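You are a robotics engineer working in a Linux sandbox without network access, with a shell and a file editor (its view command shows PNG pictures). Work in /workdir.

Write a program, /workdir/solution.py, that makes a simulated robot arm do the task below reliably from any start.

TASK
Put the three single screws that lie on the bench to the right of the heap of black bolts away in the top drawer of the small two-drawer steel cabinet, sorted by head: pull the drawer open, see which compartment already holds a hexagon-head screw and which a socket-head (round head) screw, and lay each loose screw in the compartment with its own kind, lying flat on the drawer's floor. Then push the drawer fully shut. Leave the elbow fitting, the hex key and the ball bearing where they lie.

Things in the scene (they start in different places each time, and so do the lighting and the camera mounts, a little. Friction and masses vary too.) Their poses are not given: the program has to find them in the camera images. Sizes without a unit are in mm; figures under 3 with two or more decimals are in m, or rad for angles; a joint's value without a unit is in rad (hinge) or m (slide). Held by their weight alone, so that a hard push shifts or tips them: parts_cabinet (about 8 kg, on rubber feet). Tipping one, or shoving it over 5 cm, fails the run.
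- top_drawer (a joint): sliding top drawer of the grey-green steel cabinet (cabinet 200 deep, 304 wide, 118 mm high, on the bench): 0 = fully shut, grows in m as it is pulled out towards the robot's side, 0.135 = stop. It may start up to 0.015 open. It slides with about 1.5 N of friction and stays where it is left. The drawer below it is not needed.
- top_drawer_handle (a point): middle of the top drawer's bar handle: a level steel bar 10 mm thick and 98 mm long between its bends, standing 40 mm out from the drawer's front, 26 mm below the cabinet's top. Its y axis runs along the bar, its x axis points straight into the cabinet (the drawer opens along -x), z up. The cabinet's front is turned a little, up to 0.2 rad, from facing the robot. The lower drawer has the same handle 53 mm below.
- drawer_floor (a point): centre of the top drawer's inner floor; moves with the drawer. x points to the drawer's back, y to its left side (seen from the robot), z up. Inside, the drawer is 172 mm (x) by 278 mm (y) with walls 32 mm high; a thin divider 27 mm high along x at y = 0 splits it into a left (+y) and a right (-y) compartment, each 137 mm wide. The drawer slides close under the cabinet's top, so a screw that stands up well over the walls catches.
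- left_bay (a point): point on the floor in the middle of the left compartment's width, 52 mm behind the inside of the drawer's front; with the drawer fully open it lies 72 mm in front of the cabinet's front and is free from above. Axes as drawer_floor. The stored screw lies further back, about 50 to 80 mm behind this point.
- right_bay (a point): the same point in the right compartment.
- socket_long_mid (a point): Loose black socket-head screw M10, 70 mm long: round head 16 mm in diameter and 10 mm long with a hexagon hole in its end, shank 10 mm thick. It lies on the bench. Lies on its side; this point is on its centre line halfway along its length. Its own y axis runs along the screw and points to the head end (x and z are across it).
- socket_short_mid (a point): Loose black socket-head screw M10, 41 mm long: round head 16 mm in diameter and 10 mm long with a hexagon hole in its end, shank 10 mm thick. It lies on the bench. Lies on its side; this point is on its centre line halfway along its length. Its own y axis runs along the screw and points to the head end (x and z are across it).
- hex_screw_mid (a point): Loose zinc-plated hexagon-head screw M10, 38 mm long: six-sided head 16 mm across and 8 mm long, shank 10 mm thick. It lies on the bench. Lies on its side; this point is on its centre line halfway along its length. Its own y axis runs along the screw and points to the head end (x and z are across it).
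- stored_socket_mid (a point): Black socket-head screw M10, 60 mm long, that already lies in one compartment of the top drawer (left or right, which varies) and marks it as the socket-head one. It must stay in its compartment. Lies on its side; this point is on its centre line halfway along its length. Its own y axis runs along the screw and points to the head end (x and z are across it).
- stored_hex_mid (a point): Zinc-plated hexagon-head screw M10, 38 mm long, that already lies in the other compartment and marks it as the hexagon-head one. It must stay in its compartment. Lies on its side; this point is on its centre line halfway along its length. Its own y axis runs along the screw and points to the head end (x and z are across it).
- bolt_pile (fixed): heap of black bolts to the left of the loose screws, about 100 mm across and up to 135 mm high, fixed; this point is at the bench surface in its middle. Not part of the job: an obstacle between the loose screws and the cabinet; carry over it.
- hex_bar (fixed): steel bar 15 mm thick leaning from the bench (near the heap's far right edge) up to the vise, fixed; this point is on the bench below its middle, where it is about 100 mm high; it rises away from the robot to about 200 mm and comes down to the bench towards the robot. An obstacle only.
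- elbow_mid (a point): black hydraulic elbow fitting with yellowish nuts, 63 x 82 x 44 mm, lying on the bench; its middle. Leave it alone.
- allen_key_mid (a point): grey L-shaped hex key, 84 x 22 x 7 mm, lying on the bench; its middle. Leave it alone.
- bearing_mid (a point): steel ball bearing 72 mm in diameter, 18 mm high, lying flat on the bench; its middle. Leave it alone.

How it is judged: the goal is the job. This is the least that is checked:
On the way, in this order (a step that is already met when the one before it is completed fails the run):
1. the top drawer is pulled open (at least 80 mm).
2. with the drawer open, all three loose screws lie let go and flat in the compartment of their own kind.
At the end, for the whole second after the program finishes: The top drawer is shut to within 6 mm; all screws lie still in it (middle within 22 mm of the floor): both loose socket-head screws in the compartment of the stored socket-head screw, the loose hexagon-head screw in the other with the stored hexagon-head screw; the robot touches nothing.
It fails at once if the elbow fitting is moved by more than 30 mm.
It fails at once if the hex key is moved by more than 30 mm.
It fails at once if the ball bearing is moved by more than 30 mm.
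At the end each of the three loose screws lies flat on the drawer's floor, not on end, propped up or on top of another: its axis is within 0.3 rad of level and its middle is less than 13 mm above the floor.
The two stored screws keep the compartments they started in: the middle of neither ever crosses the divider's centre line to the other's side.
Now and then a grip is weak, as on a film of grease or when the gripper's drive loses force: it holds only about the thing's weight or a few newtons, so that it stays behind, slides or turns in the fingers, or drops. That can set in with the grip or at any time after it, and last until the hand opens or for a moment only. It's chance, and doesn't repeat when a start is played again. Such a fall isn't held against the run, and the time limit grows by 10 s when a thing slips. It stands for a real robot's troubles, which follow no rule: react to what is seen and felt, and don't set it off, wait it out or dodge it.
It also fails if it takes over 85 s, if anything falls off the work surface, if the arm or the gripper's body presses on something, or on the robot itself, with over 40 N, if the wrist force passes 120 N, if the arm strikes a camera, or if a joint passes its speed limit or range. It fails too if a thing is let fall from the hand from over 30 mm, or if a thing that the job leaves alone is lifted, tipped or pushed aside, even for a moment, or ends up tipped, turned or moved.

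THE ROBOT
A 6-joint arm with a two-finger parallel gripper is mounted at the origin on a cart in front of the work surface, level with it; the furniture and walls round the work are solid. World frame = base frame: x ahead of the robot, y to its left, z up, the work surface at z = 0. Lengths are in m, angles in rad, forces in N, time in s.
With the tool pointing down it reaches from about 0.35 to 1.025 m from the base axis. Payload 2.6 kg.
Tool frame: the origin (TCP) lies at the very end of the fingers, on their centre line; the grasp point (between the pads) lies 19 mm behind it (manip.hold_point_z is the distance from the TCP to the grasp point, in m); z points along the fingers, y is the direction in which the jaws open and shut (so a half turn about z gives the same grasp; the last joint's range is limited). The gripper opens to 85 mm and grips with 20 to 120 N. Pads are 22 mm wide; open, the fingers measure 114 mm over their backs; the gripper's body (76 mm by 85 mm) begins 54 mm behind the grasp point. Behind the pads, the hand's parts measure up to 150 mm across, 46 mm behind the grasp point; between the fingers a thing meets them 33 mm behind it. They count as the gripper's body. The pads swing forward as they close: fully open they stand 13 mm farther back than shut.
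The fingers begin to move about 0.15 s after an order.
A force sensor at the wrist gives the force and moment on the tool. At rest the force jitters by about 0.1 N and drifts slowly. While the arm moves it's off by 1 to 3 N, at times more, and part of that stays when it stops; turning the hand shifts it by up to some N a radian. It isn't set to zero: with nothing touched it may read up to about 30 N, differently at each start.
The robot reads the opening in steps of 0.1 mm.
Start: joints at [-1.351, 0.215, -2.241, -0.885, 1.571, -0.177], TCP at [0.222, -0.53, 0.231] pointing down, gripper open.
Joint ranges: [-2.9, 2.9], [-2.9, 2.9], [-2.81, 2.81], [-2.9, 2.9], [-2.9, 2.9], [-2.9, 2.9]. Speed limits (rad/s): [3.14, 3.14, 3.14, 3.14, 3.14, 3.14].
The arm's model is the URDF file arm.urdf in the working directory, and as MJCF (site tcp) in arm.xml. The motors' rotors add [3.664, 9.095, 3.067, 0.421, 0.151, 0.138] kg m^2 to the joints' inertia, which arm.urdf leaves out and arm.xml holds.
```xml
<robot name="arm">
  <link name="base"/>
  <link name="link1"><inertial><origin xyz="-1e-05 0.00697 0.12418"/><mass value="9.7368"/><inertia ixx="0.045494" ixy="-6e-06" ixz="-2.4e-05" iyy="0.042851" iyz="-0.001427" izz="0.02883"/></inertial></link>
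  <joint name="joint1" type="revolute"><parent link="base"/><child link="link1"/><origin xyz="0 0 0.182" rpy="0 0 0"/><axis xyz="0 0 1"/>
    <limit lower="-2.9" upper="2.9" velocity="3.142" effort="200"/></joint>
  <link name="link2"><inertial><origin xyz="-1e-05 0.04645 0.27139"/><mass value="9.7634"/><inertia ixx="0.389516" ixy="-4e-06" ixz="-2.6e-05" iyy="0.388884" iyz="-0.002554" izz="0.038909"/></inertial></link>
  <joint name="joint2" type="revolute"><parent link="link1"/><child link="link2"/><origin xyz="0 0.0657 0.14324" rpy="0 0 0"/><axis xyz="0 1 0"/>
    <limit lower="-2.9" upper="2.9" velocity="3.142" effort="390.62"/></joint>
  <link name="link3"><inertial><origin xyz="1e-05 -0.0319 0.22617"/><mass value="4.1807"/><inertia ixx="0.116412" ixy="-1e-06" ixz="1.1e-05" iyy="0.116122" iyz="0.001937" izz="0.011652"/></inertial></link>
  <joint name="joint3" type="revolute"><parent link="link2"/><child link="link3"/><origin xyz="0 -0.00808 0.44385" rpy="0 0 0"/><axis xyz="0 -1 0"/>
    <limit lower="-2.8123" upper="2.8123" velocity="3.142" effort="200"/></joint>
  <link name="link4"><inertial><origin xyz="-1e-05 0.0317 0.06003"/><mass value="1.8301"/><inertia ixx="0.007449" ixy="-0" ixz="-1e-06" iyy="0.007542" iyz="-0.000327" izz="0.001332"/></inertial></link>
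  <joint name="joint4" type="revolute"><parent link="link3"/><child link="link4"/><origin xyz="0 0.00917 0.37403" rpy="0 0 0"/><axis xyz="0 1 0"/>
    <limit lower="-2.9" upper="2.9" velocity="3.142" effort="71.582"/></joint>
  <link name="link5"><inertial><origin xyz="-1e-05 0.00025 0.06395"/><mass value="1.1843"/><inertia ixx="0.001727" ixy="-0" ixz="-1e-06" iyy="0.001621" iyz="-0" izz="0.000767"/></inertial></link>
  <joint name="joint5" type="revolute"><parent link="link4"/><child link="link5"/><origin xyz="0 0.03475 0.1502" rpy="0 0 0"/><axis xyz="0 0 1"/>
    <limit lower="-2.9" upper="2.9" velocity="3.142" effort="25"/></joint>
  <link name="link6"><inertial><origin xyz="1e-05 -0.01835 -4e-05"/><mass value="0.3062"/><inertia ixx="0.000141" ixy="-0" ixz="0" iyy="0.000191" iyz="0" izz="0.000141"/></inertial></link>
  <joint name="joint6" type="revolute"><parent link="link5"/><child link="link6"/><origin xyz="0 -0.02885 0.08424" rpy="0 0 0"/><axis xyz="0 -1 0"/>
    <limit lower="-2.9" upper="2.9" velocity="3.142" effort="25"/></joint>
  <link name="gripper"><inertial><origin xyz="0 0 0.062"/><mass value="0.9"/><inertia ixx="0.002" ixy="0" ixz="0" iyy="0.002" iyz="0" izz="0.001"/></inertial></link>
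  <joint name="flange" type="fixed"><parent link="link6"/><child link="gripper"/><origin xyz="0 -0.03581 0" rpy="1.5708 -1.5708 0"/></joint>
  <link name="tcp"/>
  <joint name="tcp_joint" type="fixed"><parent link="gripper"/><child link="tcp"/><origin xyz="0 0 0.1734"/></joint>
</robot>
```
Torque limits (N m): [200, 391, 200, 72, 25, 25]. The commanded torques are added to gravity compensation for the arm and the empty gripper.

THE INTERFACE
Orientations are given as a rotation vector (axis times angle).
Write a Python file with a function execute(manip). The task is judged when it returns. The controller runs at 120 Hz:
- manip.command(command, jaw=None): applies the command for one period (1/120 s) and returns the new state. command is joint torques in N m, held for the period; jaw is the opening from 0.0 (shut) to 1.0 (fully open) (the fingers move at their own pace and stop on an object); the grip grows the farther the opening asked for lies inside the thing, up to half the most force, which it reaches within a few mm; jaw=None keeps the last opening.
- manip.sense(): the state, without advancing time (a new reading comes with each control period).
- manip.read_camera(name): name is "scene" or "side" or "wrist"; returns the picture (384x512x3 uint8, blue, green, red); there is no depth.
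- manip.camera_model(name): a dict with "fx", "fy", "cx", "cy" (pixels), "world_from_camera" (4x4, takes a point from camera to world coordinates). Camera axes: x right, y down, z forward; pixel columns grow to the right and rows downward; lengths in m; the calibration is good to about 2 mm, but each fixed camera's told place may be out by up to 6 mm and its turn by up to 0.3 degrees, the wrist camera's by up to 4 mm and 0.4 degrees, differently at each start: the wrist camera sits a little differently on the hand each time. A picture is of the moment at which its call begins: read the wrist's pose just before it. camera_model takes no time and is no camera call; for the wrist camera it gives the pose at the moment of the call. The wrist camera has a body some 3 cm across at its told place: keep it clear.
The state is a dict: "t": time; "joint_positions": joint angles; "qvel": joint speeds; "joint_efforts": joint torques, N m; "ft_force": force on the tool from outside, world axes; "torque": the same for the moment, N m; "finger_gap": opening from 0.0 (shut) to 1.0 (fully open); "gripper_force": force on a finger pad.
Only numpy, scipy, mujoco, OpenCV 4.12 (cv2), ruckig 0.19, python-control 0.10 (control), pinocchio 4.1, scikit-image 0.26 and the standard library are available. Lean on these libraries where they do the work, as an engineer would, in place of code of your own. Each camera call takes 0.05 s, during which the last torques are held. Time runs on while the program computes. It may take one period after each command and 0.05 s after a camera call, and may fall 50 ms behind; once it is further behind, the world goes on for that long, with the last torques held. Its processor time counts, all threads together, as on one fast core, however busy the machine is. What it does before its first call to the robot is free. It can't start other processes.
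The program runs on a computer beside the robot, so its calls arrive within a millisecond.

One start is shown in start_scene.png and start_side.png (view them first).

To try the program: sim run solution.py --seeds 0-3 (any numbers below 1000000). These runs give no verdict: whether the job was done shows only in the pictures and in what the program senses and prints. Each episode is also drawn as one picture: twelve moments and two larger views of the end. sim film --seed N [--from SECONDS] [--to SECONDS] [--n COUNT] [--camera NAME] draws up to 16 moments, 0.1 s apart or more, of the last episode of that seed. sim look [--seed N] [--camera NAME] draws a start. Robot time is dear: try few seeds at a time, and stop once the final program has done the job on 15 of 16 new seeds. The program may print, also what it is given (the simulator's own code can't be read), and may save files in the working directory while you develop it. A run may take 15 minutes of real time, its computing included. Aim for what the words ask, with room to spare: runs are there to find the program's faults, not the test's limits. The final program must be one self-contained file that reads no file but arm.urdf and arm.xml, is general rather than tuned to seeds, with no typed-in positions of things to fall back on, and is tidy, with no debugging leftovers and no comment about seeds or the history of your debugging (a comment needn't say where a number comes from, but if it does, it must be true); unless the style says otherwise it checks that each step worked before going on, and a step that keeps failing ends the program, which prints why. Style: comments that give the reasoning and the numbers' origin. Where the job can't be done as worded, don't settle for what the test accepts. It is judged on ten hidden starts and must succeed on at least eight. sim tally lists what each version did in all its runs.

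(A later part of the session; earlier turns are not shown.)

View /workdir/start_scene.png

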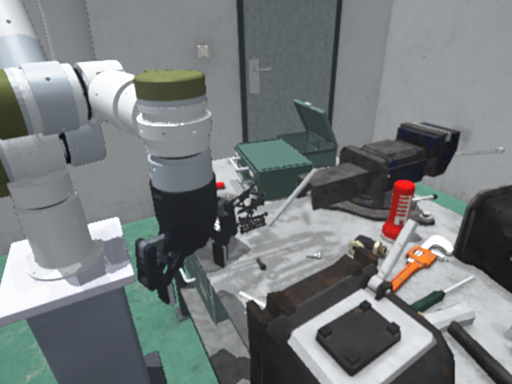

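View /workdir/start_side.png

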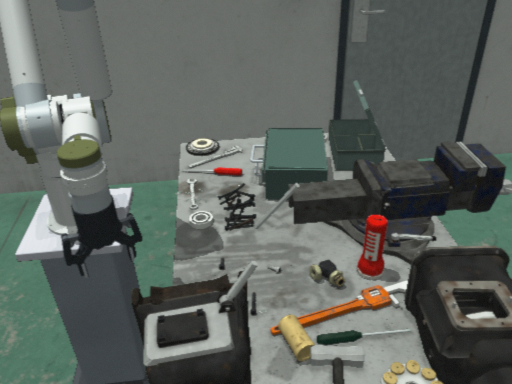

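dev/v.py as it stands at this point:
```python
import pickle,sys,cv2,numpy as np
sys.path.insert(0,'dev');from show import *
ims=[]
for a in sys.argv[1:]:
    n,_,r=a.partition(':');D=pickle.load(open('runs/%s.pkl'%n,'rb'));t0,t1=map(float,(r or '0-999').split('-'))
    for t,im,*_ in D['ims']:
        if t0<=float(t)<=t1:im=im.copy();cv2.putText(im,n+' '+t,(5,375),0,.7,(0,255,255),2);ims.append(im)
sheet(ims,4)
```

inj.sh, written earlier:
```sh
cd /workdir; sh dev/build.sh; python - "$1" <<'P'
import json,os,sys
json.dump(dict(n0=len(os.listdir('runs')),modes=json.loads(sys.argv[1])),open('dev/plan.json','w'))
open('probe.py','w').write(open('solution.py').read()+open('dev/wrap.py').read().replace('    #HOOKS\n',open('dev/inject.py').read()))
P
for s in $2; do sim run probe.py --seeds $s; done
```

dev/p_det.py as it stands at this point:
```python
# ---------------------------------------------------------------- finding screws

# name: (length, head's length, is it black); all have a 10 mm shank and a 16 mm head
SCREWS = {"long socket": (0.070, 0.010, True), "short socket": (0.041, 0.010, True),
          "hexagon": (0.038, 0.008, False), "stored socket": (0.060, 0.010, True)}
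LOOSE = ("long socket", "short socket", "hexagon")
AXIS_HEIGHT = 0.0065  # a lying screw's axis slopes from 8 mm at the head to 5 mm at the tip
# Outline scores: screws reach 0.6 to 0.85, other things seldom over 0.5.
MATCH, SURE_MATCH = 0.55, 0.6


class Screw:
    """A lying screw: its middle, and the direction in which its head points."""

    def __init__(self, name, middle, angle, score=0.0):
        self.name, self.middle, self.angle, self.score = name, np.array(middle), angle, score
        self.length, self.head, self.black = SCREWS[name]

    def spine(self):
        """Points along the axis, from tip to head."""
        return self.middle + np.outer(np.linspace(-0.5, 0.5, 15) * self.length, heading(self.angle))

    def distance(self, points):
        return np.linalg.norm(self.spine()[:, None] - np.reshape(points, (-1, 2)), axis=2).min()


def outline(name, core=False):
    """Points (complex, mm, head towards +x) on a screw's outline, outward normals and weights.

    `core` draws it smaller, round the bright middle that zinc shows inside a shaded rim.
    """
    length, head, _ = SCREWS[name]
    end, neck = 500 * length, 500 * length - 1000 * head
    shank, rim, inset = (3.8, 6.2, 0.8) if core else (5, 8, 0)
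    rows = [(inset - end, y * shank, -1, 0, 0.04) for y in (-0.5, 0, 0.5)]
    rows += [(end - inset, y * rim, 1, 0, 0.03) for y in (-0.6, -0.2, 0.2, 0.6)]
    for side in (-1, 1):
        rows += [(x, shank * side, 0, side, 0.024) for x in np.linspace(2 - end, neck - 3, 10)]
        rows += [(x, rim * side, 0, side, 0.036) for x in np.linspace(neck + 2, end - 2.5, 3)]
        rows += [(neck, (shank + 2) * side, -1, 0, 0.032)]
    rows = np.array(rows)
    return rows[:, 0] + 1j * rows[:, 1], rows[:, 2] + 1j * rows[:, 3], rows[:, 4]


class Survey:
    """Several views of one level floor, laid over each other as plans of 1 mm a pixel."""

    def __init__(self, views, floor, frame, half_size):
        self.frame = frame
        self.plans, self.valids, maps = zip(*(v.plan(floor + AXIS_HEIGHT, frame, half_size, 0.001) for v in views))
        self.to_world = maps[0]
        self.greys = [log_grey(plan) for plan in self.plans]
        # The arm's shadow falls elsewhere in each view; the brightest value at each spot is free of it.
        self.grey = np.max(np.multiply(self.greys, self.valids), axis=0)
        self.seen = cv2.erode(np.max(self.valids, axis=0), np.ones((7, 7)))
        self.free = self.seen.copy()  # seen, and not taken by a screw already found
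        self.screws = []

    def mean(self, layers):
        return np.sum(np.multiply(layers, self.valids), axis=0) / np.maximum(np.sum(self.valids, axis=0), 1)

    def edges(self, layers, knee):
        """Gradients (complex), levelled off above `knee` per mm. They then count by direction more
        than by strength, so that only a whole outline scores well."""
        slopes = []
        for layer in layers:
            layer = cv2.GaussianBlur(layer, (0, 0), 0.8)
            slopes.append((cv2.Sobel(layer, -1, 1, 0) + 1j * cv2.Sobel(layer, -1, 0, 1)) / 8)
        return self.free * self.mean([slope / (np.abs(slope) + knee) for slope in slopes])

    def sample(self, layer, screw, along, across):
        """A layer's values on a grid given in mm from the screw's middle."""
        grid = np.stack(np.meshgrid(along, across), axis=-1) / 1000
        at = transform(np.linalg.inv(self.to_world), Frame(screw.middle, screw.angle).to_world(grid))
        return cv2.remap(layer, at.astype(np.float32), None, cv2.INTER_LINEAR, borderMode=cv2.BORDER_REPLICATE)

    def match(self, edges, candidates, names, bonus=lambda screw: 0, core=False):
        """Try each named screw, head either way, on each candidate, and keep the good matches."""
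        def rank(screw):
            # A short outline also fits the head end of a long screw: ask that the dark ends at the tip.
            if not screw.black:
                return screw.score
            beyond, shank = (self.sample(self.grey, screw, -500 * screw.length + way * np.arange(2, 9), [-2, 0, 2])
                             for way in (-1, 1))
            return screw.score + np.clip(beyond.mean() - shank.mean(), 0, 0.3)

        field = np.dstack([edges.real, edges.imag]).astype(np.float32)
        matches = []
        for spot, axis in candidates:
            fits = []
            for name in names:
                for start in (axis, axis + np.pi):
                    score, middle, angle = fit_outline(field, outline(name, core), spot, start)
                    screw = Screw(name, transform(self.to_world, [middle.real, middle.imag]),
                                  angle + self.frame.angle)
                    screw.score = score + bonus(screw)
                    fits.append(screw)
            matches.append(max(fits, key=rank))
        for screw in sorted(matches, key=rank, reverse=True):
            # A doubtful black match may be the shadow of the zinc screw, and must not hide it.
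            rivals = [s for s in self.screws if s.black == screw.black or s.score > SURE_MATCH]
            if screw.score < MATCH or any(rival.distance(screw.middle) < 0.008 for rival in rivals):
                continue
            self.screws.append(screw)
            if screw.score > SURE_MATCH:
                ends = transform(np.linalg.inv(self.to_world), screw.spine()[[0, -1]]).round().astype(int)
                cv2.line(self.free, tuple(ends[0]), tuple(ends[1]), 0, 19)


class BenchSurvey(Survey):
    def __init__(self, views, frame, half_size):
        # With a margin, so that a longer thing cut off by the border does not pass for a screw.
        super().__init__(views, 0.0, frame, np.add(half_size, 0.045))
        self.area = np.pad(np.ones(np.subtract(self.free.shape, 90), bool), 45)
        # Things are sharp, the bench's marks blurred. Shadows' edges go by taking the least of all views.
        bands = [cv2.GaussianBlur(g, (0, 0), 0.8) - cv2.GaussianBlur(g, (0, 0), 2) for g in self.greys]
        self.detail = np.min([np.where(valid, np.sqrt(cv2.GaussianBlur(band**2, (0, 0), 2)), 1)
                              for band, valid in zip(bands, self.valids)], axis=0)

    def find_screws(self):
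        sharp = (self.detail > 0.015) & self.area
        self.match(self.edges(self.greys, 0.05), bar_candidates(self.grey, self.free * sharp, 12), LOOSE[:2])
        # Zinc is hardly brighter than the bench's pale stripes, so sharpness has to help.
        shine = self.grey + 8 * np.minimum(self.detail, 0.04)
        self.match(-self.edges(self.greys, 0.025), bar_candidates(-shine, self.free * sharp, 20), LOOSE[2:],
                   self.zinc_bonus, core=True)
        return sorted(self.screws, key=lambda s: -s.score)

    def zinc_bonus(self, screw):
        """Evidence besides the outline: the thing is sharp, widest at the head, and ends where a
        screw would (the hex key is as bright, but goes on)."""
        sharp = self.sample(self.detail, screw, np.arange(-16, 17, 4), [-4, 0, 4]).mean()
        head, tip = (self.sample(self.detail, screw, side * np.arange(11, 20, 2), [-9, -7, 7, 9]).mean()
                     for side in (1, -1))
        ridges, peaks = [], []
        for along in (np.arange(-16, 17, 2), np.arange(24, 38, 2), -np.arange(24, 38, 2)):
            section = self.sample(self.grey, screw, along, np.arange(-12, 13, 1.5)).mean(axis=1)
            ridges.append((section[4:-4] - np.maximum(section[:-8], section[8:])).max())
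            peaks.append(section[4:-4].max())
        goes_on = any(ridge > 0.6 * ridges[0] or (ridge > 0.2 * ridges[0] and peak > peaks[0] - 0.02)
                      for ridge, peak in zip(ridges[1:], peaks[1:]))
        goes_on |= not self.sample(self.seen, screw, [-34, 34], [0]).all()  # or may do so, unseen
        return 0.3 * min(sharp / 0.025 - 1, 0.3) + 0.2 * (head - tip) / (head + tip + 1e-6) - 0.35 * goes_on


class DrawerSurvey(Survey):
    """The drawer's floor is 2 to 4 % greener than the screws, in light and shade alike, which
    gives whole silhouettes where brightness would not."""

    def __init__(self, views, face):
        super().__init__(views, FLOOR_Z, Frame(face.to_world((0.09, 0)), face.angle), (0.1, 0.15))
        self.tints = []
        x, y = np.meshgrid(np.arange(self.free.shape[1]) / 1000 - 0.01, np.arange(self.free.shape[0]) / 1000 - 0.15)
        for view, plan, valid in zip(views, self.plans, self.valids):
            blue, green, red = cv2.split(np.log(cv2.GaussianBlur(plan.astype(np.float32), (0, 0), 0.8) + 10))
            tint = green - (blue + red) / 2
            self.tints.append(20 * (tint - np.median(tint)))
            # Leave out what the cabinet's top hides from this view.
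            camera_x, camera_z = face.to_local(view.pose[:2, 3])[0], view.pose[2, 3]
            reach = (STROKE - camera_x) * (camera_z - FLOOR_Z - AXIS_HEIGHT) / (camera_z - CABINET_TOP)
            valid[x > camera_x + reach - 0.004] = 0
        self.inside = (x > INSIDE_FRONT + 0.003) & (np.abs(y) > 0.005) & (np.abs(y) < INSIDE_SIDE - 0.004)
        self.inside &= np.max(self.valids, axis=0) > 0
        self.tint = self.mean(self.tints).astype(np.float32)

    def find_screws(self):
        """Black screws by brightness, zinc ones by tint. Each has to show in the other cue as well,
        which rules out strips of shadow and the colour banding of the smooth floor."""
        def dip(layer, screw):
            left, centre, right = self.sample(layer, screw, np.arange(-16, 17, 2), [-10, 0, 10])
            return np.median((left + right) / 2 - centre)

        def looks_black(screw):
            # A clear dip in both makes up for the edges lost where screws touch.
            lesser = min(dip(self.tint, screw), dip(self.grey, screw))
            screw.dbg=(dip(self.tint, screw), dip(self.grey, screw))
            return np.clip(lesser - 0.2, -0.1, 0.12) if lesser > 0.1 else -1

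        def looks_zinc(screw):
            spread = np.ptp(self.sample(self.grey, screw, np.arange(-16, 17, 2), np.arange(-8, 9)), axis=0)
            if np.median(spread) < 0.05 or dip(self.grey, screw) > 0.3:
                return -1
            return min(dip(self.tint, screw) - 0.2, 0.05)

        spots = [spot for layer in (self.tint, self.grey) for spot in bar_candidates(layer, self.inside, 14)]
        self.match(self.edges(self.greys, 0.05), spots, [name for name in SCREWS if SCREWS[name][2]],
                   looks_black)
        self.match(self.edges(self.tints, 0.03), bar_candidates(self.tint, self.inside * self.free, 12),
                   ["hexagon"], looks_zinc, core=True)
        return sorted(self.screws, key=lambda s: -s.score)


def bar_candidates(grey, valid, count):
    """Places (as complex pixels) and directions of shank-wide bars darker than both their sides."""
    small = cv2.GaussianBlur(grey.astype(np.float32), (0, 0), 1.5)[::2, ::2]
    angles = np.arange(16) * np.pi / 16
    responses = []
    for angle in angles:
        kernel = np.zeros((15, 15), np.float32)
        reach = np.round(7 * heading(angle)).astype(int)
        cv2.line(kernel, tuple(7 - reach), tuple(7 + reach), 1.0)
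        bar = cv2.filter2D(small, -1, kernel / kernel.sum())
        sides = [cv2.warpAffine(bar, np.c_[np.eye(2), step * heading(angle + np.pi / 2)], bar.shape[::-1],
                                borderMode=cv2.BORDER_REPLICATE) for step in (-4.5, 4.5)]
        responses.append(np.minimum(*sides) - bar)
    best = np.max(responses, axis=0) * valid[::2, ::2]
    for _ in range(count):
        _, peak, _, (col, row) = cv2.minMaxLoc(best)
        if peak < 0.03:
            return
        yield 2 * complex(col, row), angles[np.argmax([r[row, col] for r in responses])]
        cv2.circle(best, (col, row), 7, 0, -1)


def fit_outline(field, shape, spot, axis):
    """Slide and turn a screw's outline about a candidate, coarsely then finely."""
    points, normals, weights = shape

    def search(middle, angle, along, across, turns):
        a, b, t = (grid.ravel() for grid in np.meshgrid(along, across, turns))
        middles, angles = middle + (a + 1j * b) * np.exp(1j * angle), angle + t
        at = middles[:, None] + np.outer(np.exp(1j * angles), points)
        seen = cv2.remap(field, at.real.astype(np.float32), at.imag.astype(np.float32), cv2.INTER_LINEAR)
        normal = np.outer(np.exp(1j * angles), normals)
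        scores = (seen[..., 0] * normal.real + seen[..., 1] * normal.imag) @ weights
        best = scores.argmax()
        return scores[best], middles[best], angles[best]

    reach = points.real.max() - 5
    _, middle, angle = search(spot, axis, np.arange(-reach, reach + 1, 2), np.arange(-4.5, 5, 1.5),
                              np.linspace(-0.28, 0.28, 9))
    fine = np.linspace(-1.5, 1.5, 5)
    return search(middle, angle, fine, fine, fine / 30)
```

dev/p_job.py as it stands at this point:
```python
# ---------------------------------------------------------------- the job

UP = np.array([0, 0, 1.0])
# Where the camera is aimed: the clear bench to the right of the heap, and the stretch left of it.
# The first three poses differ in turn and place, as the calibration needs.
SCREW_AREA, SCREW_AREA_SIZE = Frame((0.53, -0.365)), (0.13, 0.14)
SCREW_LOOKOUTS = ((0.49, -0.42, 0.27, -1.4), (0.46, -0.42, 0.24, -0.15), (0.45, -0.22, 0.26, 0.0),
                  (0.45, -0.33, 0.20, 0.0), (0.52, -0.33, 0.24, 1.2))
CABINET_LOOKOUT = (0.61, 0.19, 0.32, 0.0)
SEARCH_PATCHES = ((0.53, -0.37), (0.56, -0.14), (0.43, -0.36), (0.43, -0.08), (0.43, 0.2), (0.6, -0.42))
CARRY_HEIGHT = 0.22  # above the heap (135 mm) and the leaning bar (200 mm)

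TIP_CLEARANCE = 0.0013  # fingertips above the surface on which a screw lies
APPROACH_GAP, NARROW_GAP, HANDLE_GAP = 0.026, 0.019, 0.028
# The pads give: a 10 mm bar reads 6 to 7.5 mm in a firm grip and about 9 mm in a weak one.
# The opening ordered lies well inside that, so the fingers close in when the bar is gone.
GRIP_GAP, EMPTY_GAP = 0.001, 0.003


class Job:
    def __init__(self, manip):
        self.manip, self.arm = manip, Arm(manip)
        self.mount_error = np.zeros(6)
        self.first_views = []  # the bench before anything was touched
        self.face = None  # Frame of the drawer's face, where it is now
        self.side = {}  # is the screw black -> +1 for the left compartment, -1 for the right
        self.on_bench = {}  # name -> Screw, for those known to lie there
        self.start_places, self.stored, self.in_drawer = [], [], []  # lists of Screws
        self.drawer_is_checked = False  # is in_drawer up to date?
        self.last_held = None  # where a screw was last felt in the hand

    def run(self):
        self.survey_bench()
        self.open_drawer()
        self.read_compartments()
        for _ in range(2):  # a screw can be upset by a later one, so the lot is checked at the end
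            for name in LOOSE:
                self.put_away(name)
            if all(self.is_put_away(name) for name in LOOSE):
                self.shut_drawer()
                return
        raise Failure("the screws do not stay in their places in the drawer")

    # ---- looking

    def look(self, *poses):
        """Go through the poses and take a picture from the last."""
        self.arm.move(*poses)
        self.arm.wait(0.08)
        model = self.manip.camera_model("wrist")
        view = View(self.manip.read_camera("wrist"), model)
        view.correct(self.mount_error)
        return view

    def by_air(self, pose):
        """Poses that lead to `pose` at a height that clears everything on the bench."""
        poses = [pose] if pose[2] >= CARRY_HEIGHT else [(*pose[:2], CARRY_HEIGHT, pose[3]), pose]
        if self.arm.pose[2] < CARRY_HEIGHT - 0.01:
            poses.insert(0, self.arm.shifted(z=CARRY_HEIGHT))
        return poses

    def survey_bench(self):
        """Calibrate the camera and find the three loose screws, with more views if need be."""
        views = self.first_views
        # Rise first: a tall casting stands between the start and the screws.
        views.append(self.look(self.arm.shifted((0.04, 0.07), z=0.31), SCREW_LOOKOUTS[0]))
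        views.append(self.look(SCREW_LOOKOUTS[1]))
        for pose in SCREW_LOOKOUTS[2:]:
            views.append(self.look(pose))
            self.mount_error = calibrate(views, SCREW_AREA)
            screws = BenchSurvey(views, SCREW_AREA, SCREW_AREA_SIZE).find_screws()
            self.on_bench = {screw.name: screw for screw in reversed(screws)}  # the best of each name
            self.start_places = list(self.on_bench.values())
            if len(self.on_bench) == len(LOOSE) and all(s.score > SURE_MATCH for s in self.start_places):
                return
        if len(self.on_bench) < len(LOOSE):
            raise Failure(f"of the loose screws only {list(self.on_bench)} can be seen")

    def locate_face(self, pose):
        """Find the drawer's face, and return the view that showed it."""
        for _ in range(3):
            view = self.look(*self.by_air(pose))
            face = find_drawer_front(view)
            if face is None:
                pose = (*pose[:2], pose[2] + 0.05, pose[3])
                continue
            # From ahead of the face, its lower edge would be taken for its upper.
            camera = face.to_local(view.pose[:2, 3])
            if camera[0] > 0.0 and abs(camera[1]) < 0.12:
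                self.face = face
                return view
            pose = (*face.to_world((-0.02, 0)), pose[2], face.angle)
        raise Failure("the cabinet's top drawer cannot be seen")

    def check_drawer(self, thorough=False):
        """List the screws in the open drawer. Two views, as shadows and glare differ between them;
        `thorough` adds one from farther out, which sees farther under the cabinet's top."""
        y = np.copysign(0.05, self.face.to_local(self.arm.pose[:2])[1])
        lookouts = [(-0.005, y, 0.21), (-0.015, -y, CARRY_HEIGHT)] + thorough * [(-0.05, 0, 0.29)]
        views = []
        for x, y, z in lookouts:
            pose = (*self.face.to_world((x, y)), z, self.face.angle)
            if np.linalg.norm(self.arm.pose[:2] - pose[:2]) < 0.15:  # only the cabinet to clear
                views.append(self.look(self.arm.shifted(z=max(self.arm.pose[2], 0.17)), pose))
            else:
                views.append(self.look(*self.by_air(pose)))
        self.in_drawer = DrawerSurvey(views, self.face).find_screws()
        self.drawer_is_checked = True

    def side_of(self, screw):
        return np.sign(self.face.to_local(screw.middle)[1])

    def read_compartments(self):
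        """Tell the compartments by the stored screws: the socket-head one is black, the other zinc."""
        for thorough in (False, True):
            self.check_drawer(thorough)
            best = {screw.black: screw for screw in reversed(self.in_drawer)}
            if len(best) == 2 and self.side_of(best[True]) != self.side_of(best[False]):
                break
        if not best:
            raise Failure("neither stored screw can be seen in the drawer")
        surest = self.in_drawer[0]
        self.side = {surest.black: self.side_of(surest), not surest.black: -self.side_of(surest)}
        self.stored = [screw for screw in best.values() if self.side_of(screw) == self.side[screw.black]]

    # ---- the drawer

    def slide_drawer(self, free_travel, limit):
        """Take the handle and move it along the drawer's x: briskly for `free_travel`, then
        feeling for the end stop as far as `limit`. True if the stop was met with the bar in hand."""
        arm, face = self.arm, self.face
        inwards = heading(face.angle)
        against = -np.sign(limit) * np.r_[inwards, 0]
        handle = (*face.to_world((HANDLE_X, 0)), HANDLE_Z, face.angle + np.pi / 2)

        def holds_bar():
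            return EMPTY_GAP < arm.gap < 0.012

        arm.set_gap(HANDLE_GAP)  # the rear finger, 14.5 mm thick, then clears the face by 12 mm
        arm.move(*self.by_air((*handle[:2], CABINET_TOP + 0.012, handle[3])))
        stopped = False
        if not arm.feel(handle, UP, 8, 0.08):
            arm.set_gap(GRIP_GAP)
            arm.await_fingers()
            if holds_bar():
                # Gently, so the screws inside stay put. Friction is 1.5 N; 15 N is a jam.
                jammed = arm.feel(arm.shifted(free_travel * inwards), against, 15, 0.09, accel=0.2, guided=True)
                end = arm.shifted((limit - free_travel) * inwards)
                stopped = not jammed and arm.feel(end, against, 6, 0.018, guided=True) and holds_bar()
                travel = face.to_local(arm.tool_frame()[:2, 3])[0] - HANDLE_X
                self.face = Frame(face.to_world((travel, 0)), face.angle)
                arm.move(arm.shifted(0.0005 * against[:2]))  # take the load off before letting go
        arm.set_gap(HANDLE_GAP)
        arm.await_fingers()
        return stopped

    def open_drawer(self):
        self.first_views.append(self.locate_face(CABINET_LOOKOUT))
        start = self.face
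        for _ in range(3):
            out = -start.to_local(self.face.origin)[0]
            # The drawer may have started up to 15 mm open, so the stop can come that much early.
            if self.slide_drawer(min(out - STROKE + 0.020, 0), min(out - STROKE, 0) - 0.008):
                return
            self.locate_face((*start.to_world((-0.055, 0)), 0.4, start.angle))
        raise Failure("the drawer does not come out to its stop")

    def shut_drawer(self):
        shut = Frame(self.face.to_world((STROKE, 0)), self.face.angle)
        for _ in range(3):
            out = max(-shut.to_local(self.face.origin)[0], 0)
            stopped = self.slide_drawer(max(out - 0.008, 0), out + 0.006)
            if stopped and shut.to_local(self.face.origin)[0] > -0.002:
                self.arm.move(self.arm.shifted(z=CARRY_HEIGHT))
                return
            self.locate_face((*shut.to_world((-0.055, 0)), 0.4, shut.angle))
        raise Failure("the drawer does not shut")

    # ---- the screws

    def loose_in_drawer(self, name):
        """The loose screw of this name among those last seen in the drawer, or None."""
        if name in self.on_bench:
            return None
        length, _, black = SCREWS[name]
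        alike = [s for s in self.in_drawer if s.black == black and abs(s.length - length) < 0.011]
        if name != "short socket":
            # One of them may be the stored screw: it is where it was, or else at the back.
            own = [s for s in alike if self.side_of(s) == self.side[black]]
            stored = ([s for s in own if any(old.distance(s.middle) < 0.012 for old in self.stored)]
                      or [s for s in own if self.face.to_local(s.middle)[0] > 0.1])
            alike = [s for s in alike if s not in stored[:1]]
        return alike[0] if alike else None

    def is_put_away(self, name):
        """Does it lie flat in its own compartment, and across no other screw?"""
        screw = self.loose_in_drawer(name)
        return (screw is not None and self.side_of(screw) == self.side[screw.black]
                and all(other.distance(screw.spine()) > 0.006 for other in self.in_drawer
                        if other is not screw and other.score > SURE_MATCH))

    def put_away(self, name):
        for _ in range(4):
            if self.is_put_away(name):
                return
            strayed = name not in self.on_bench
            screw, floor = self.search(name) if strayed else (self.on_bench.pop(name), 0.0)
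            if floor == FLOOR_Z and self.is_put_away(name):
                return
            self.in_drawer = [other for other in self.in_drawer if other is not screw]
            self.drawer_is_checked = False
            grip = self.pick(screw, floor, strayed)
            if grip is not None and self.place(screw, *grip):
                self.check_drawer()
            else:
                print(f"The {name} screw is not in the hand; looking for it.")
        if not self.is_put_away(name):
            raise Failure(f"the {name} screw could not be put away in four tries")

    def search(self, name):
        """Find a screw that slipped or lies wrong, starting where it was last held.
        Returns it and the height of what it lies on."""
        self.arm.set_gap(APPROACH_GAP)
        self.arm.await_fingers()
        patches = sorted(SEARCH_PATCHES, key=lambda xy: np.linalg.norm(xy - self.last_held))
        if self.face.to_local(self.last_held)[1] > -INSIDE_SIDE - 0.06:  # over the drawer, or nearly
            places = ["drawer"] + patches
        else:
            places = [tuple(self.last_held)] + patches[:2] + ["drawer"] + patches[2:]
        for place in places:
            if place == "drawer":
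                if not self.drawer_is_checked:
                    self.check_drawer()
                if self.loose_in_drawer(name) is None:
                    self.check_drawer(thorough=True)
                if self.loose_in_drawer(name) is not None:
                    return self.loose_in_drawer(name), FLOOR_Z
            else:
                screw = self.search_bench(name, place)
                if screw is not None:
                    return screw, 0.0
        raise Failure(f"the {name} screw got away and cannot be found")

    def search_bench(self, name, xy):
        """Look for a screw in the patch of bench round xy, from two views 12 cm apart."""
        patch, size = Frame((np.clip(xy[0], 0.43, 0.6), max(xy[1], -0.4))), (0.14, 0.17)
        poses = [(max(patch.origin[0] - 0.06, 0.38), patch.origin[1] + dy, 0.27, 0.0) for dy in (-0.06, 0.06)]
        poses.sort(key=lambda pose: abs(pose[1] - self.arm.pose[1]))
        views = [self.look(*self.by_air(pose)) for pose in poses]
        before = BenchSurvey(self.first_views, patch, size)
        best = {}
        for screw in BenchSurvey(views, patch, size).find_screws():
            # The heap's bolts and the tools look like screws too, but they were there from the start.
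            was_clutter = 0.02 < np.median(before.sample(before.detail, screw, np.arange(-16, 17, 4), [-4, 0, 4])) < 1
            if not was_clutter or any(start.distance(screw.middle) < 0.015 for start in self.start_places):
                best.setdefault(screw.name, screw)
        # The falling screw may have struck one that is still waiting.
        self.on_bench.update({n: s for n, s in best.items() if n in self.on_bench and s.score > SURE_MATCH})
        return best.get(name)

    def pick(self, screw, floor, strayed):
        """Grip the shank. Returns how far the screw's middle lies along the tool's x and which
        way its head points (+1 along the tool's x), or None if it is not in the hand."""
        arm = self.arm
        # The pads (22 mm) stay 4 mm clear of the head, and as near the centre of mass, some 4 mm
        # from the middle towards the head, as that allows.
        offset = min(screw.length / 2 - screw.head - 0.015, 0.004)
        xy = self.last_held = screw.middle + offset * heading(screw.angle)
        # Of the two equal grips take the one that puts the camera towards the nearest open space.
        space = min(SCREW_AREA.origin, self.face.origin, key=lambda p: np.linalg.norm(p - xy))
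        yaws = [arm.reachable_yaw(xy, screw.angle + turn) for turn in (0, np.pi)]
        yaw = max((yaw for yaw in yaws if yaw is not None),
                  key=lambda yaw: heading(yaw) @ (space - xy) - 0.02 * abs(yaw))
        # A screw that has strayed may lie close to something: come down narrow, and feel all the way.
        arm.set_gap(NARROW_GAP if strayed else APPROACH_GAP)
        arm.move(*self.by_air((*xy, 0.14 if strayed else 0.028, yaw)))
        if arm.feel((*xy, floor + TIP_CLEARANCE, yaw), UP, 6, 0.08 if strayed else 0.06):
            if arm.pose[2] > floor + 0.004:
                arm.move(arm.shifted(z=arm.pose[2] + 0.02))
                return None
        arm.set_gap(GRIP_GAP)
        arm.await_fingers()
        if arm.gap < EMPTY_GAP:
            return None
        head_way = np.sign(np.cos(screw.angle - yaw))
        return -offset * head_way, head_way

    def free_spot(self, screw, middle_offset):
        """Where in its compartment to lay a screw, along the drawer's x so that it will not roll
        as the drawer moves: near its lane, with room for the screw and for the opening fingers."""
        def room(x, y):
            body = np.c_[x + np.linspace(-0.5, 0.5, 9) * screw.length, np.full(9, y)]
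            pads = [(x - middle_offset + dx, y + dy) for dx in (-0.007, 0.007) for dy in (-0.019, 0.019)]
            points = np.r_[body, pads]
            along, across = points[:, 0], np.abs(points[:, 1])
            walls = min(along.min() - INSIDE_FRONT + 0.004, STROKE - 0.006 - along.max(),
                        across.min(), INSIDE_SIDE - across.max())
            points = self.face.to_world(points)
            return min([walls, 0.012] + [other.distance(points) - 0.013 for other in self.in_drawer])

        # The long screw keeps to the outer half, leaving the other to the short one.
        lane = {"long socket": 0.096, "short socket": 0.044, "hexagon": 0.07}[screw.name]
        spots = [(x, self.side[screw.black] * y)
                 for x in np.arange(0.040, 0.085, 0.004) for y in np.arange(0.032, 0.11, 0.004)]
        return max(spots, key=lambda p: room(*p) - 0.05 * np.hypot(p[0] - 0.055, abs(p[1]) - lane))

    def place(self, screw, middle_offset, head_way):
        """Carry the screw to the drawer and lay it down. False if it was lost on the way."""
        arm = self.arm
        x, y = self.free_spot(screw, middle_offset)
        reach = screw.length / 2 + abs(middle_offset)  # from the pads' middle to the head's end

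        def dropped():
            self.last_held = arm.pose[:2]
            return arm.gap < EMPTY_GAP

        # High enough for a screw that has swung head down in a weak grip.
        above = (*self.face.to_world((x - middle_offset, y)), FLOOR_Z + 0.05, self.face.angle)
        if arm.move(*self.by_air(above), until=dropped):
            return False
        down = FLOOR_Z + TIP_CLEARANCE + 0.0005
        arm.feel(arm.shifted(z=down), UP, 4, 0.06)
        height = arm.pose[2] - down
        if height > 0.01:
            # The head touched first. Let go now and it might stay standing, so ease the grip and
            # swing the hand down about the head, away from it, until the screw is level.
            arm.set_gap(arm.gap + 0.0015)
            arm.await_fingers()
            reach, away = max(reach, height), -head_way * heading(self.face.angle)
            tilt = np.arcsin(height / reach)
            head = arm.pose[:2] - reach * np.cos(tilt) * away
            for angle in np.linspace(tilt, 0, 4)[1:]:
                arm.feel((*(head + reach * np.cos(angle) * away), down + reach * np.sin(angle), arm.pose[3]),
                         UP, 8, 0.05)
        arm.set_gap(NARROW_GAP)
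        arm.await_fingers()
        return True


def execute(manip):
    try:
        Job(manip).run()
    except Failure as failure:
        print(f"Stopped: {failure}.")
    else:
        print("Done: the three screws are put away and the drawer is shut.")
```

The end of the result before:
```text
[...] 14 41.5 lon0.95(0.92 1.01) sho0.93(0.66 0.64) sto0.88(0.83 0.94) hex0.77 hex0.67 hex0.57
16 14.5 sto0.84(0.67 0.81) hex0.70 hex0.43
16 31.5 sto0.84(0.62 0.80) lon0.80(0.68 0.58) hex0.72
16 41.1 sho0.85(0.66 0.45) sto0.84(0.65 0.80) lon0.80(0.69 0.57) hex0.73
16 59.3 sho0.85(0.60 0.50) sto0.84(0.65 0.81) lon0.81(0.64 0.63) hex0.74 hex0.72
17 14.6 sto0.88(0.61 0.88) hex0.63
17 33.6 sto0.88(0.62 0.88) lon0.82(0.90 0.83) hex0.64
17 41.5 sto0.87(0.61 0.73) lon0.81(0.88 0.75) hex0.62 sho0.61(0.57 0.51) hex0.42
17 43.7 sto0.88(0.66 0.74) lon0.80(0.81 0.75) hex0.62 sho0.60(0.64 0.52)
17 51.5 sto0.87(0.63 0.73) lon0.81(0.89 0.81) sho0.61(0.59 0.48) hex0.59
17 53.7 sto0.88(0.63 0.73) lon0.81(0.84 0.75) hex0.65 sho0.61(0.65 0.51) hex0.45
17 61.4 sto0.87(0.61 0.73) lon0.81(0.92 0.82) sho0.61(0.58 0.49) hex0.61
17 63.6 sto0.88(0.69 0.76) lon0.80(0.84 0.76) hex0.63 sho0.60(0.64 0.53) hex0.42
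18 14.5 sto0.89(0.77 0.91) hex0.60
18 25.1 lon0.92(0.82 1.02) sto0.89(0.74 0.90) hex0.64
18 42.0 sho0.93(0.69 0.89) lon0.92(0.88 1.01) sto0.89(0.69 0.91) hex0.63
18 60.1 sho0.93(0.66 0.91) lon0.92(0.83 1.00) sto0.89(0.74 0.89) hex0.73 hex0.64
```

```bash
cd /workdir; python - <<'E'
s=open('dev/p_det.py').read()
s=s.replace("            screw.dbg=(dip(self.tint, screw), dip(self.grey, screw))\n","").replace("np.clip(lesser - 0.2, -0.1, 0.12) if lesser > 0.1 else -1","min(lesser - 0.2, 0.16) + credit(screw) if lesser > 0.1 else -1")
s=s.replace("return min(dip(self.tint, screw) - 0.2, 0.05)","return min(dip(self.tint, screw) - 0.2, 0.05) + credit(screw)")
s=s.replace('''    def find_screws(self):
        """Black screws by brightness, zinc ones by tint. Each has to show in the other cue as well,
        which rules out strips of shadow and the colour banding of the smooth floor."""
''','''    def find_screws(self, expected):
        """Black screws by brightness, zinc ones by tint. Each has to show in the other cue as well,
        which rules out strips of shadow and the colour banding of the smooth floor. Less is asked
        of a match at an `expected` screw, one seen earlier or felt being laid down."""
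        def credit(screw):
            return 0.12 * any(old.name == screw.name and np.linalg.norm(old.middle - screw.middle) < 0.008
                              and abs(np.sin(old.angle - screw.angle)) < 0.3 for old in expected)

''')
s=s.replace("screws reach 0.6 to 0.85, other things seldom over 0.5","screws reach 0.6 and more, other things seldom over 0.55")
open('dev/p_det.py','w').write(s)
s=open('dev/p_job.py').read()
s=s.replace("DrawerSurvey(views, self.face).find_screws()","DrawerSurvey(views, self.face).find_screws(self.stored + list(self.laid.values()))")
s=s.replace("        self.start_places, self.stored","        self.laid = {}  # name -> Screw, as it was let go in the drawer\n        self.start_places, self.stored")
s=s.replace("            self.drawer_is_checked = False\n            grip","            self.laid.pop(name, None)\n            self.drawer_is_checked = False\n            grip")
s=s.replace("        arm.set_gap(NARROW_GAP)\n        arm.await_fingers()\n        return True","""        if not dropped():
            middle = arm.pose[:2] + middle_offset * heading(self.face.angle)
            self.laid[screw.name] = Screw(screw.name, middle, self.face.angle)
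        arm.set_gap(NARROW_GAP)
        arm.await_fingers()
        return True""")
a=s.index("            # The heap's bolts and the tools");b=s.index("        return best.get(name)")
s=s[:a]+'''            # The heap's bolts and the tools look like screws too, but they were there from the start.
            was_bare = np.median(before.sample(before.detail, screw, np.arange(-16, 17, 4), [-4, 0, 4])) < 0.02
            was_screw = any(start.distance(screw.middle) < 0.015 for start in self.start_places)
            if screw.score > SURE_MATCH and (was_bare or was_screw):
                best.setdefault(screw.name, screw)
        # The falling screw may have struck one that is still waiting.
        self.on_bench.update({other: screw for other, screw in best.items() if other in self.on_bench})
'''+s[b:]
s=s.replace("(0.43, 0.2), (0.6, -0.42)","(0.56, 0.04), (0.6, -0.42)")
open('dev/p_job.py','w').write(s)
open('dev/inject.py','a').write('''    _pick=Job.pick
    def pick(s,sc,*a):
        sh=mode.pop('shift_'+sc.name[:3],0);sc.middle=sc.middle-sh*heading(sc.angle);r=_pick(s,sc,*a)
        return r and (r[0]+sh*r[1],r[1])
    Job.pick=pick
    _slide=Job.slide_drawer
    def slide(s,f,l):
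        st['cur']=mode.pop('pull' if l<0 else 'push',None);st['t0']=None
        r=_slide(s,f,l);st['cur']=None;return r
    Job.slide_drawer=slide
''')
E
sh dev/inj.sh '[{"shift_lon":0.03,"lon":["z>0.1",0.0092,0.5],"shift_sho":0.008,"sho":["z>0.1",0.0092,0.5],"shift_hex":0.008,"hex":["z>0.1",0.009,0.5]},{"pull":["z<0.085 and x<0.53",0.028,5],"push":["z<0.085 and x>0.53",0.028,5],"lon":["y>-0.03",0.016,0.2]}]' "29 30"
```

```text
seed 29: ran (61.18 s, 1.09 s of it while the program computed)
  peaks (forces smoothed over 0.04 s; joint_speed as a share of its limit): {'wrist_N': 8.01, 'joint_speed': 0.57}
  printed:
    MODE {'shift_lon': 0.03, 'lon': ['z>0.1', 0.0092, 0.5], 'shift_sho': 0.008, 'sho': ['z>0.1', 0.0092, 0.5], 'shift_hex': 0.008, 'hex': ['z>0.1', 0.009, 0.5]}
    3.7 see long socket 0.75 | hexagon 0.73 | short socket 0.72
    5.5 face [0.613  0.1901] -0.096
    12.0 slide True [0.48   0.2029] travel 0.1337 
    14.6 see stored socket 0.95 | hexagon 0.66
    18.5 pick long socket [ 0.5772 -0.3428] yaw -1.53 gap 0.0063 F 60 True
    18.9 INJECT ['z>0.1', 0.0092, 0.5] [ 0.577  -0.3388  0.1029 -1.5258]
    20.1 DROP at [ 0.5755 -0.2233] [ 0.5749 -0.136   0.22   -1.0414]
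    The long socket screw is not in the hand; looking for it.
    22.5 see long socket 0.73 | short socket 0.72 | hexagon 0.56
    26.6 pick long socket [ 0.5771 -0.3795] yaw 1.53 gap 0.0064 F 59 True
    33.1 see stored socket 1.07 | long socket 1.07 | hexagon 0.79
    36.6 pick short socket [ 0.4813 -0.301 ] yaw -0.54 gap 0.0068 F 59 True
    37.0 INJECT ['z>0.1', 0.0092, 0.5] [ 0.4852 -0.3034  0.1029 -0.544 ]
    42.8 see stored socket 1.07 | short socket 1.07 | long socket 1.07 | hexagon 0.80
    46.6 pick hexagon [ 0.5139 -0.4399] yaw 0.47 gap 0.0067 F 59 True
    47.1 INJECT ['z>0.1', 0.009, 0.5] [ 0.5175 -0.438   0.1029  0.474 ]
    50.5 CONTACT [ 0.5411  0.1287  0.0699 -0.096 ] target z 0.0683
    52.7 see short socket 1.07 | stored socket 1.07 | long socket 1.07 | hexagon 0.82 | hexagon 0.79
    59.1 slide True [0.6146 0.19  ] travel 0.1353 
    Done: the three screws are put away and the drawer is shut.
    WEAK 19.12-19.63
    WEAK 37.21-37.69
    WEAK 47.23-47.72
    file 19 maxq6 2.25
seed 29 drawn, picture: /workdir/pics/film_33_29.png
1 run
seed 30: ran (24.12 s, 0.14 s of it while the program computed)
  peaks (forces smoothed over 0.04 s; joint_speed as a share of its limit): {'wrist_N': 46.99, 'joint_speed': 0.58}
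  printed:
    MODE {'pull': ['z<0.085 and x<0.53', 0.028, 5], 'push': ['z<0.085 and x>0.53', 0.028, 5], 'lon': ['y>-0.03', 0.016, 0.2]}
    3.7 see short socket 0.74 | long socket 0.71 | hexagon 0.69
    5.4 face [0.6083 0.169 ] 0.036
    9.2 INJECT ['z<0.085 and x<0.53', 0.028, 5] [0.5298 0.1662 0.081  1.6068]
    11.9 slide False [0.4754 0.1642] travel 0.1330 
    13.8 face [0.5792 0.1676] 0.044
    16.1 CONTACT [0.5387 0.1659 0.0928 1.6148] target z 0.0810
    16.4 slide False [0.5792 0.1676] travel 0.0000 
    18.3 face [0.5793 0.168 ] 0.036
    20.6 CONTACT [0.5389 0.1665 0.0928 1.6068] target z 0.0810
    20.9 slide False [0.5793 0.168 ] travel 0.0000 
    22.8 face [0.5793 0.168 ] 0.036
    Stopped: the drawer does not come out to its stop.
    file 20 maxq6 1.50
seed 30 drawn, picture: /workdir/pics/film_34_30.png
1 run
```

```bash
cd /workdir; python dev/v.py 20:5-19
```

View /workdir/pics/z.png

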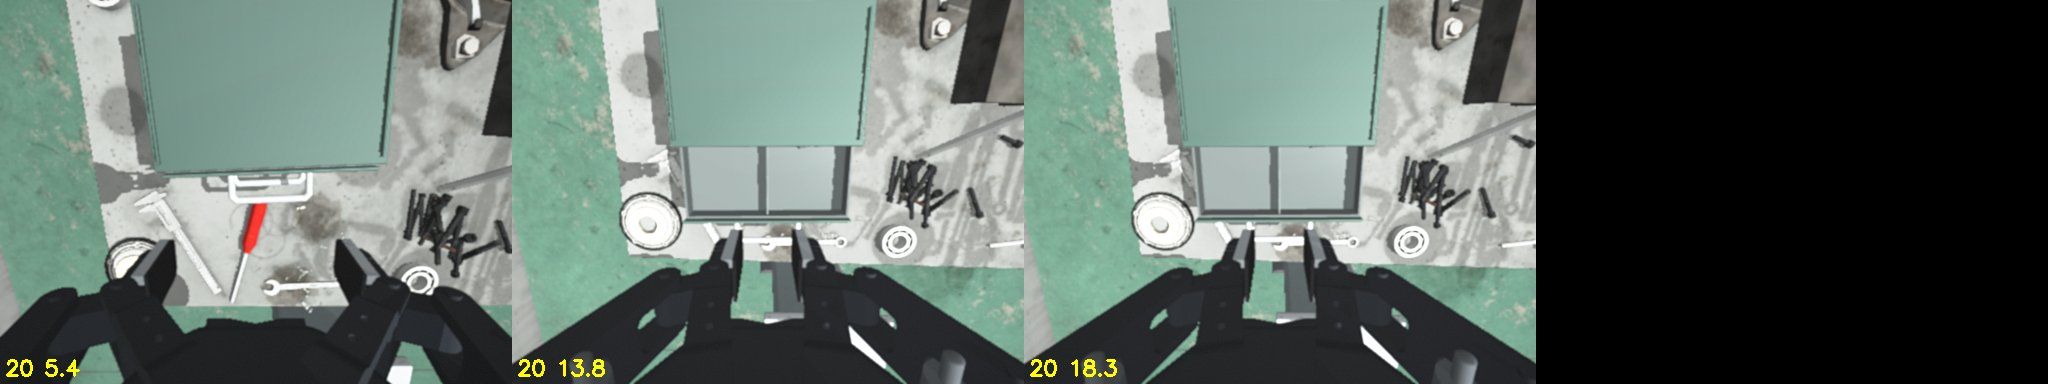

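```bash
cd /workdir; python -c "
import pickle,numpy as np
np.set_printoptions(precision=4,suppress=True,linewidth=200)
D=pickle.load(open('runs/20.pkl','rb'));L=D['log']
for r in L[(L[:,0]>9.2)&(L[:,0]<13)][::14]:print(r[:10])
for i in D['ims'][3:6]:print(i[0],i[2][:3,3])
"
```

```text
[ 9.2083  0.5298  0.1662  0.081   1.6068  3.6008 -5.3572 10.8128  0.0075 58.9347]
[ 9.325   0.5193  0.1658  0.081   1.6068  3.4891 -5.5288  9.948   0.0075 58.8858]
[ 9.4417  0.5088  0.1654  0.081   1.6068  0.8858 -5.2774  5.0071  0.0183  0.0826]
[ 9.5583  0.4983  0.165   0.081   1.6068  2.8565 -5.8935  4.736   0.028   0.6001]
[ 9.675   0.4878  0.1647  0.081   1.6068  3.2348 -5.7451  4.1848  0.028   0.9393]
[ 9.7917  0.4773  0.1643  0.081   1.6068  3.9029 -5.8081  4.3421  0.028   0.906 ]
[ 9.9083  0.4675  0.1639  0.081   1.6068  2.9406 -5.9362  4.5917  0.028   0.8052]
[10.025   0.46    0.1637  0.081   1.6068  2.6058 -5.5482  3.6012  0.028   0.7627]
[10.1417  0.4552  0.1635  0.081   1.6068  2.9967 -5.4464  5.9913  0.028   0.7411]
[10.2583  0.4532  0.1634  0.081   1.6068  2.9044 -4.7729  6.2298  0.028   0.6927]
[10.375   0.4529  0.1635  0.0804  1.6068  3.1514 -5.1065  7.2536  0.028   0.6116]
[10.4917  0.4526  0.1635  0.0804  1.6068  3.8181 -5.105   6.8955  0.028   1.0204]
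[10.6083  0.4507  0.1635  0.0804  1.6068  2.8952 -5.4416  7.0485  0.028   0.7291]
[10.725   0.4486  0.1634  0.0804  1.6068  3.1111 -5.405   7.1165  0.028   0.7776]
[10.8417  0.4465  0.1633  0.0804  1.6068  3.1262 -5.6765  7.4726  0.028   0.7938]
[10.9583  0.4444  0.1632  0.0804  1.6068  3.339  -5.1993  7.0796  0.028   0.7702]
[11.075   0.4423  0.1632  0.0804  1.6068  3.1708 -5.1392  7.4554  0.028   0.7876]
[11.1917  0.4402  0.1631  0.0804  1.6068  3.2538 -5.2454  7.2387  0.028   0.7903]
[11.3083  0.4381  0.163   0.0804  1.6068  2.963  -5.0872  7.8627  0.028   0.7879]
[11.425   0.436   0.1629  0.0804  1.6068  3.1743 -5.2061  7.6498  0.028   0.7865]
[11.5417  0.4344  0.1628  0.0804  1.6068 11.0106 -4.1447  1.9251  0.028   5.0378]
[11.6583  0.4348  0.1628  0.0804  1.6068  5.4528 -4.778   5.9116  0.028   1.9247]
[11.775   0.4348  0.1628  0.0804  1.6068  5.2829 -4.9318  5.9525  0.028   1.9492]
[11.8917  0.4348  0.1628  0.0804  1.6068  5.5554 -5.0842  5.7963  0.028   1.9496]
[ 12.0083   0.4348   0.1628   0.0821   1.6068  21.0379  -1.5402 -16.9942   0.028   10.009 ]
[ 12.125    0.4348   0.1628   0.0976   1.6068  27.881   -7.2631 -24.5701   0.0281  13.2043]
[ 12.2417   0.4348   0.1628   0.1326   1.6068  30.9976  -5.8198 -27.157    0.0281  15.2267]
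[12.3583  0.4348  0.1628  0.1744  1.6068 -0.3248 -5.0762  6.8379  0.028   0.    ]
[12.475   0.4354  0.163   0.2071  1.6038  0.2314 -5.6228  6.8876  0.028   0.    ]
[12.5917  0.4436  0.1634  0.2281  1.551   1.6637 -5.5505  5.3292  0.028   0.    ]
[12.7083  0.4558  0.1637  0.2478  1.417   0.6017 -4.8025  6.3531  0.028   0.    ]
[12.825   0.4681  0.1641  0.2676  1.2287  1.2476 -4.5933  5.3643  0.028   0.    ]
[12.9417  0.4804  0.1645  0.2873  1.0362  1.0048 -4.2887  6.0471  0.028   0.    ]
5.4 [0.6815 0.1897 0.4635]
13.8 [0.6247 0.1697 0.5435]
18.3 [0.6248 0.1697 0.5434]
```

```bash
cd /workdir; python - <<'E'
s=open('dev/p_job.py').read()
a=s.index("        def holds_bar");b=s.index("        arm.set_gap(HANDLE_GAP)  #")
s=s[:a]+s[b:]
s=s.replace("if not arm.feel(handle, UP, 8, 0.08):","if not arm.feel(handle, UP, 6, 0.055):").replace("CABINET_TOP + 0.012","CABINET_TOP + 0.008")
s=s.replace("            if holds_bar():","            if EMPTY_GAP < arm.gap < 0.012:")
a=s.index("                stopped = not jammed");b=s.index("        arm.set_gap(HANDLE_GAP)\n        arm.await")
s=s[:a]+'''                stopped = not jammed and arm.feel(end, against, 6, 0.018, guided=True) and arm.gap > EMPTY_GAP
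                # If the fingers were forced apart, the bar trails by half the slack. Go back to it and
                # take the load off: a finger that rubs on the bar as it rises would lift the cabinet.
                slack = max(arm.gap - 0.010, 0) / 2 * against[:2]
                travel = face.to_local(arm.tool_frame()[:2, 3] + slack)[0] - HANDLE_X
                self.face = Frame(face.to_world((travel, 0)), face.angle)
                arm.move(arm.shifted(slack + 0.0005 * against[:2]))
'''+s[b:]
s=s.replace("UP, 6, 0.08 if strayed else 0.06)","UP, 6, 0.06)")
open('dev/p_job.py','w').write(s)

# development only: make the tilt test by pressing the held screw's tip end up against the bench
open('dev/inject.py','a').write('''    _up=Arm.upright;tl=dict(a=0)
    Arm.upright=staticmethod(lambda yaw:_up(yaw))
''')
E
sh dev/inj.sh '[{"pull":["z<0.085 and x<0.53",0.028,5],"push":["z<0.085 and x>0.53",0.028,5],"lon":["y>-0.03",0.016,0.2]},{"shift_lon":0.022,"lon":["z>0.1",0.0090,0.22],"shift_sho":0.014,"sho":["z>0.1",0.0095,0.25],"shift_hex":0.014,"hex":["z>0.1",0.0093,0.3]}]' "30 31"
```

```text
seed 30: ran (65.57 s, 1.26 s of it while the program computed)
  peaks (forces smoothed over 0.04 s; joint_speed as a share of its limit): {'wrist_N': 11.5, 'joint_speed': 0.65}
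  printed:
    MODE {'pull': ['z<0.085 and x<0.53', 0.028, 5], 'push': ['z<0.085 and x>0.53', 0.028, 5], 'lon': ['y>-0.03', 0.016, 0.2]}
    3.7 see short socket 0.74 | long socket 0.71 | hexagon 0.69
    5.5 face [0.6083 0.169 ] 0.036
    9.4 INJECT ['z<0.085 and x<0.53', 0.028, 5] [0.5298 0.1662 0.081  1.6068]
    12.3 slide True [0.4844 0.1645] travel 0.1240 
    14.9 see stored socket 0.94 | hexagon 0.67
    18.5 pick long socket [ 0.4663 -0.2758] yaw 0.51 gap 0.0064 F 59 True
    20.0 INJECT ['y>-0.03', 0.016, 0.2] [ 0.4957 -0.0276  0.22    0.2862]
    20.9 DROP at [0.5157 0.1596] [0.5248 0.2456 0.22   0.089 ]
    The long socket screw is not in the hand; looking for it.
    22.8 see stored socket 1.06 | long socket 0.94 | hexagon 0.79
    25.9 pick long socket [0.5598 0.102 ] yaw -0.26 gap 0.0064 F 59 True
    31.0 see long socket 1.07 | stored socket 1.06 | hexagon 0.80
    34.6 pick short socket [ 0.596  -0.3143] yaw -1.94 gap 0.0070 F 59 True
    40.7 see long socket 1.07 | stored socket 1.06 | short socket 1.05 | hexagon 0.82
    44.4 pick hexagon [ 0.4897 -0.4121] yaw 1.46 gap 0.0070 F 59 True
    50.5 see long socket 1.07 | stored socket 1.06 | short socket 1.05 | hexagon 0.84 | hexagon 0.81
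    55.2 INJECT ['z<0.085 and x>0.53', 0.028, 5] [0.5307 0.1662 0.081  1.6068]
    57.5 slide False [0.6163 0.1693] travel 0.1320 
    59.5 face [0.6157 0.1688] 0.040
    63.5 slide True [0.6198 0.1689] travel 0.0040 
    Done: the three screws are put away and the drawer is shut.
    file 21 maxq6 2.32
seed 30 drawn, picture: /workdir/pics/film_35_30.png
1 run
seed 31: ran (52.68 s, 0.96 s of it while the program computed)
  peaks (forces smoothed over 0.04 s; joint_speed as a share of its limit): {'wrist_N': 9.63, 'joint_speed': 0.55}
  printed:
    MODE {'shift_lon': 0.022, 'lon': ['z>0.1', 0.009, 0.22], 'shift_sho': 0.014, 'sho': ['z>0.1', 0.0095, 0.25], 'shift_hex': 0.014, 'hex': ['z>0.1', 0.0093, 0.3]}
    3.7 see hexagon 0.76 | long socket 0.75 | short socket 0.74
    5.4 face [0.6297 0.1375] -0.012
    11.7 slide True [0.5045 0.139 ] travel 0.1252 
    14.3 see stored socket 0.89 | hexagon 0.60
    18.1 pick long socket [ 0.5621 -0.3308] yaw -2.27 gap 0.0064 F 60 True
    18.6 INJECT ['z>0.1', 0.009, 0.22] [ 0.5647 -0.3278  0.1029 -2.2748]
    24.4 see long socket 1.08 | stored socket 1.01 | hexagon 0.72
    27.9 pick short socket [ 0.4696 -0.2925] yaw 0.67 gap 0.0063 F 59 True
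    28.4 INJECT ['z>0.1', 0.0095, 0.25] [ 0.4731 -0.2897  0.1029  0.6704]
    33.8 see short socket 1.10 | long socket 1.08 | stored socket 1.01 | hexagon 0.73
    37.7 pick hexagon [ 0.5263 -0.4224] yaw 0.63 gap 0.0062 F 59 True
    38.1 INJECT ['z>0.1', 0.0093, 0.3] [ 0.5296 -0.42    0.1029  0.634 ]
    44.1 see short socket 1.10 | long socket 1.08 | stored socket 1.01 | hexagon 0.82 | hexagon 0.73
    50.6 slide True [0.6398 0.1373] travel 0.1353 
    Done: the three screws are put away and the drawer is shut.
    WEAK 18.74-18.95
    WEAK 28.55-28.79
    WEAK 38.30-38.58
    file 22 maxq6 1.59
seed 31 drawn, picture: /workdir/pics/film_36_31.png
1 run
```

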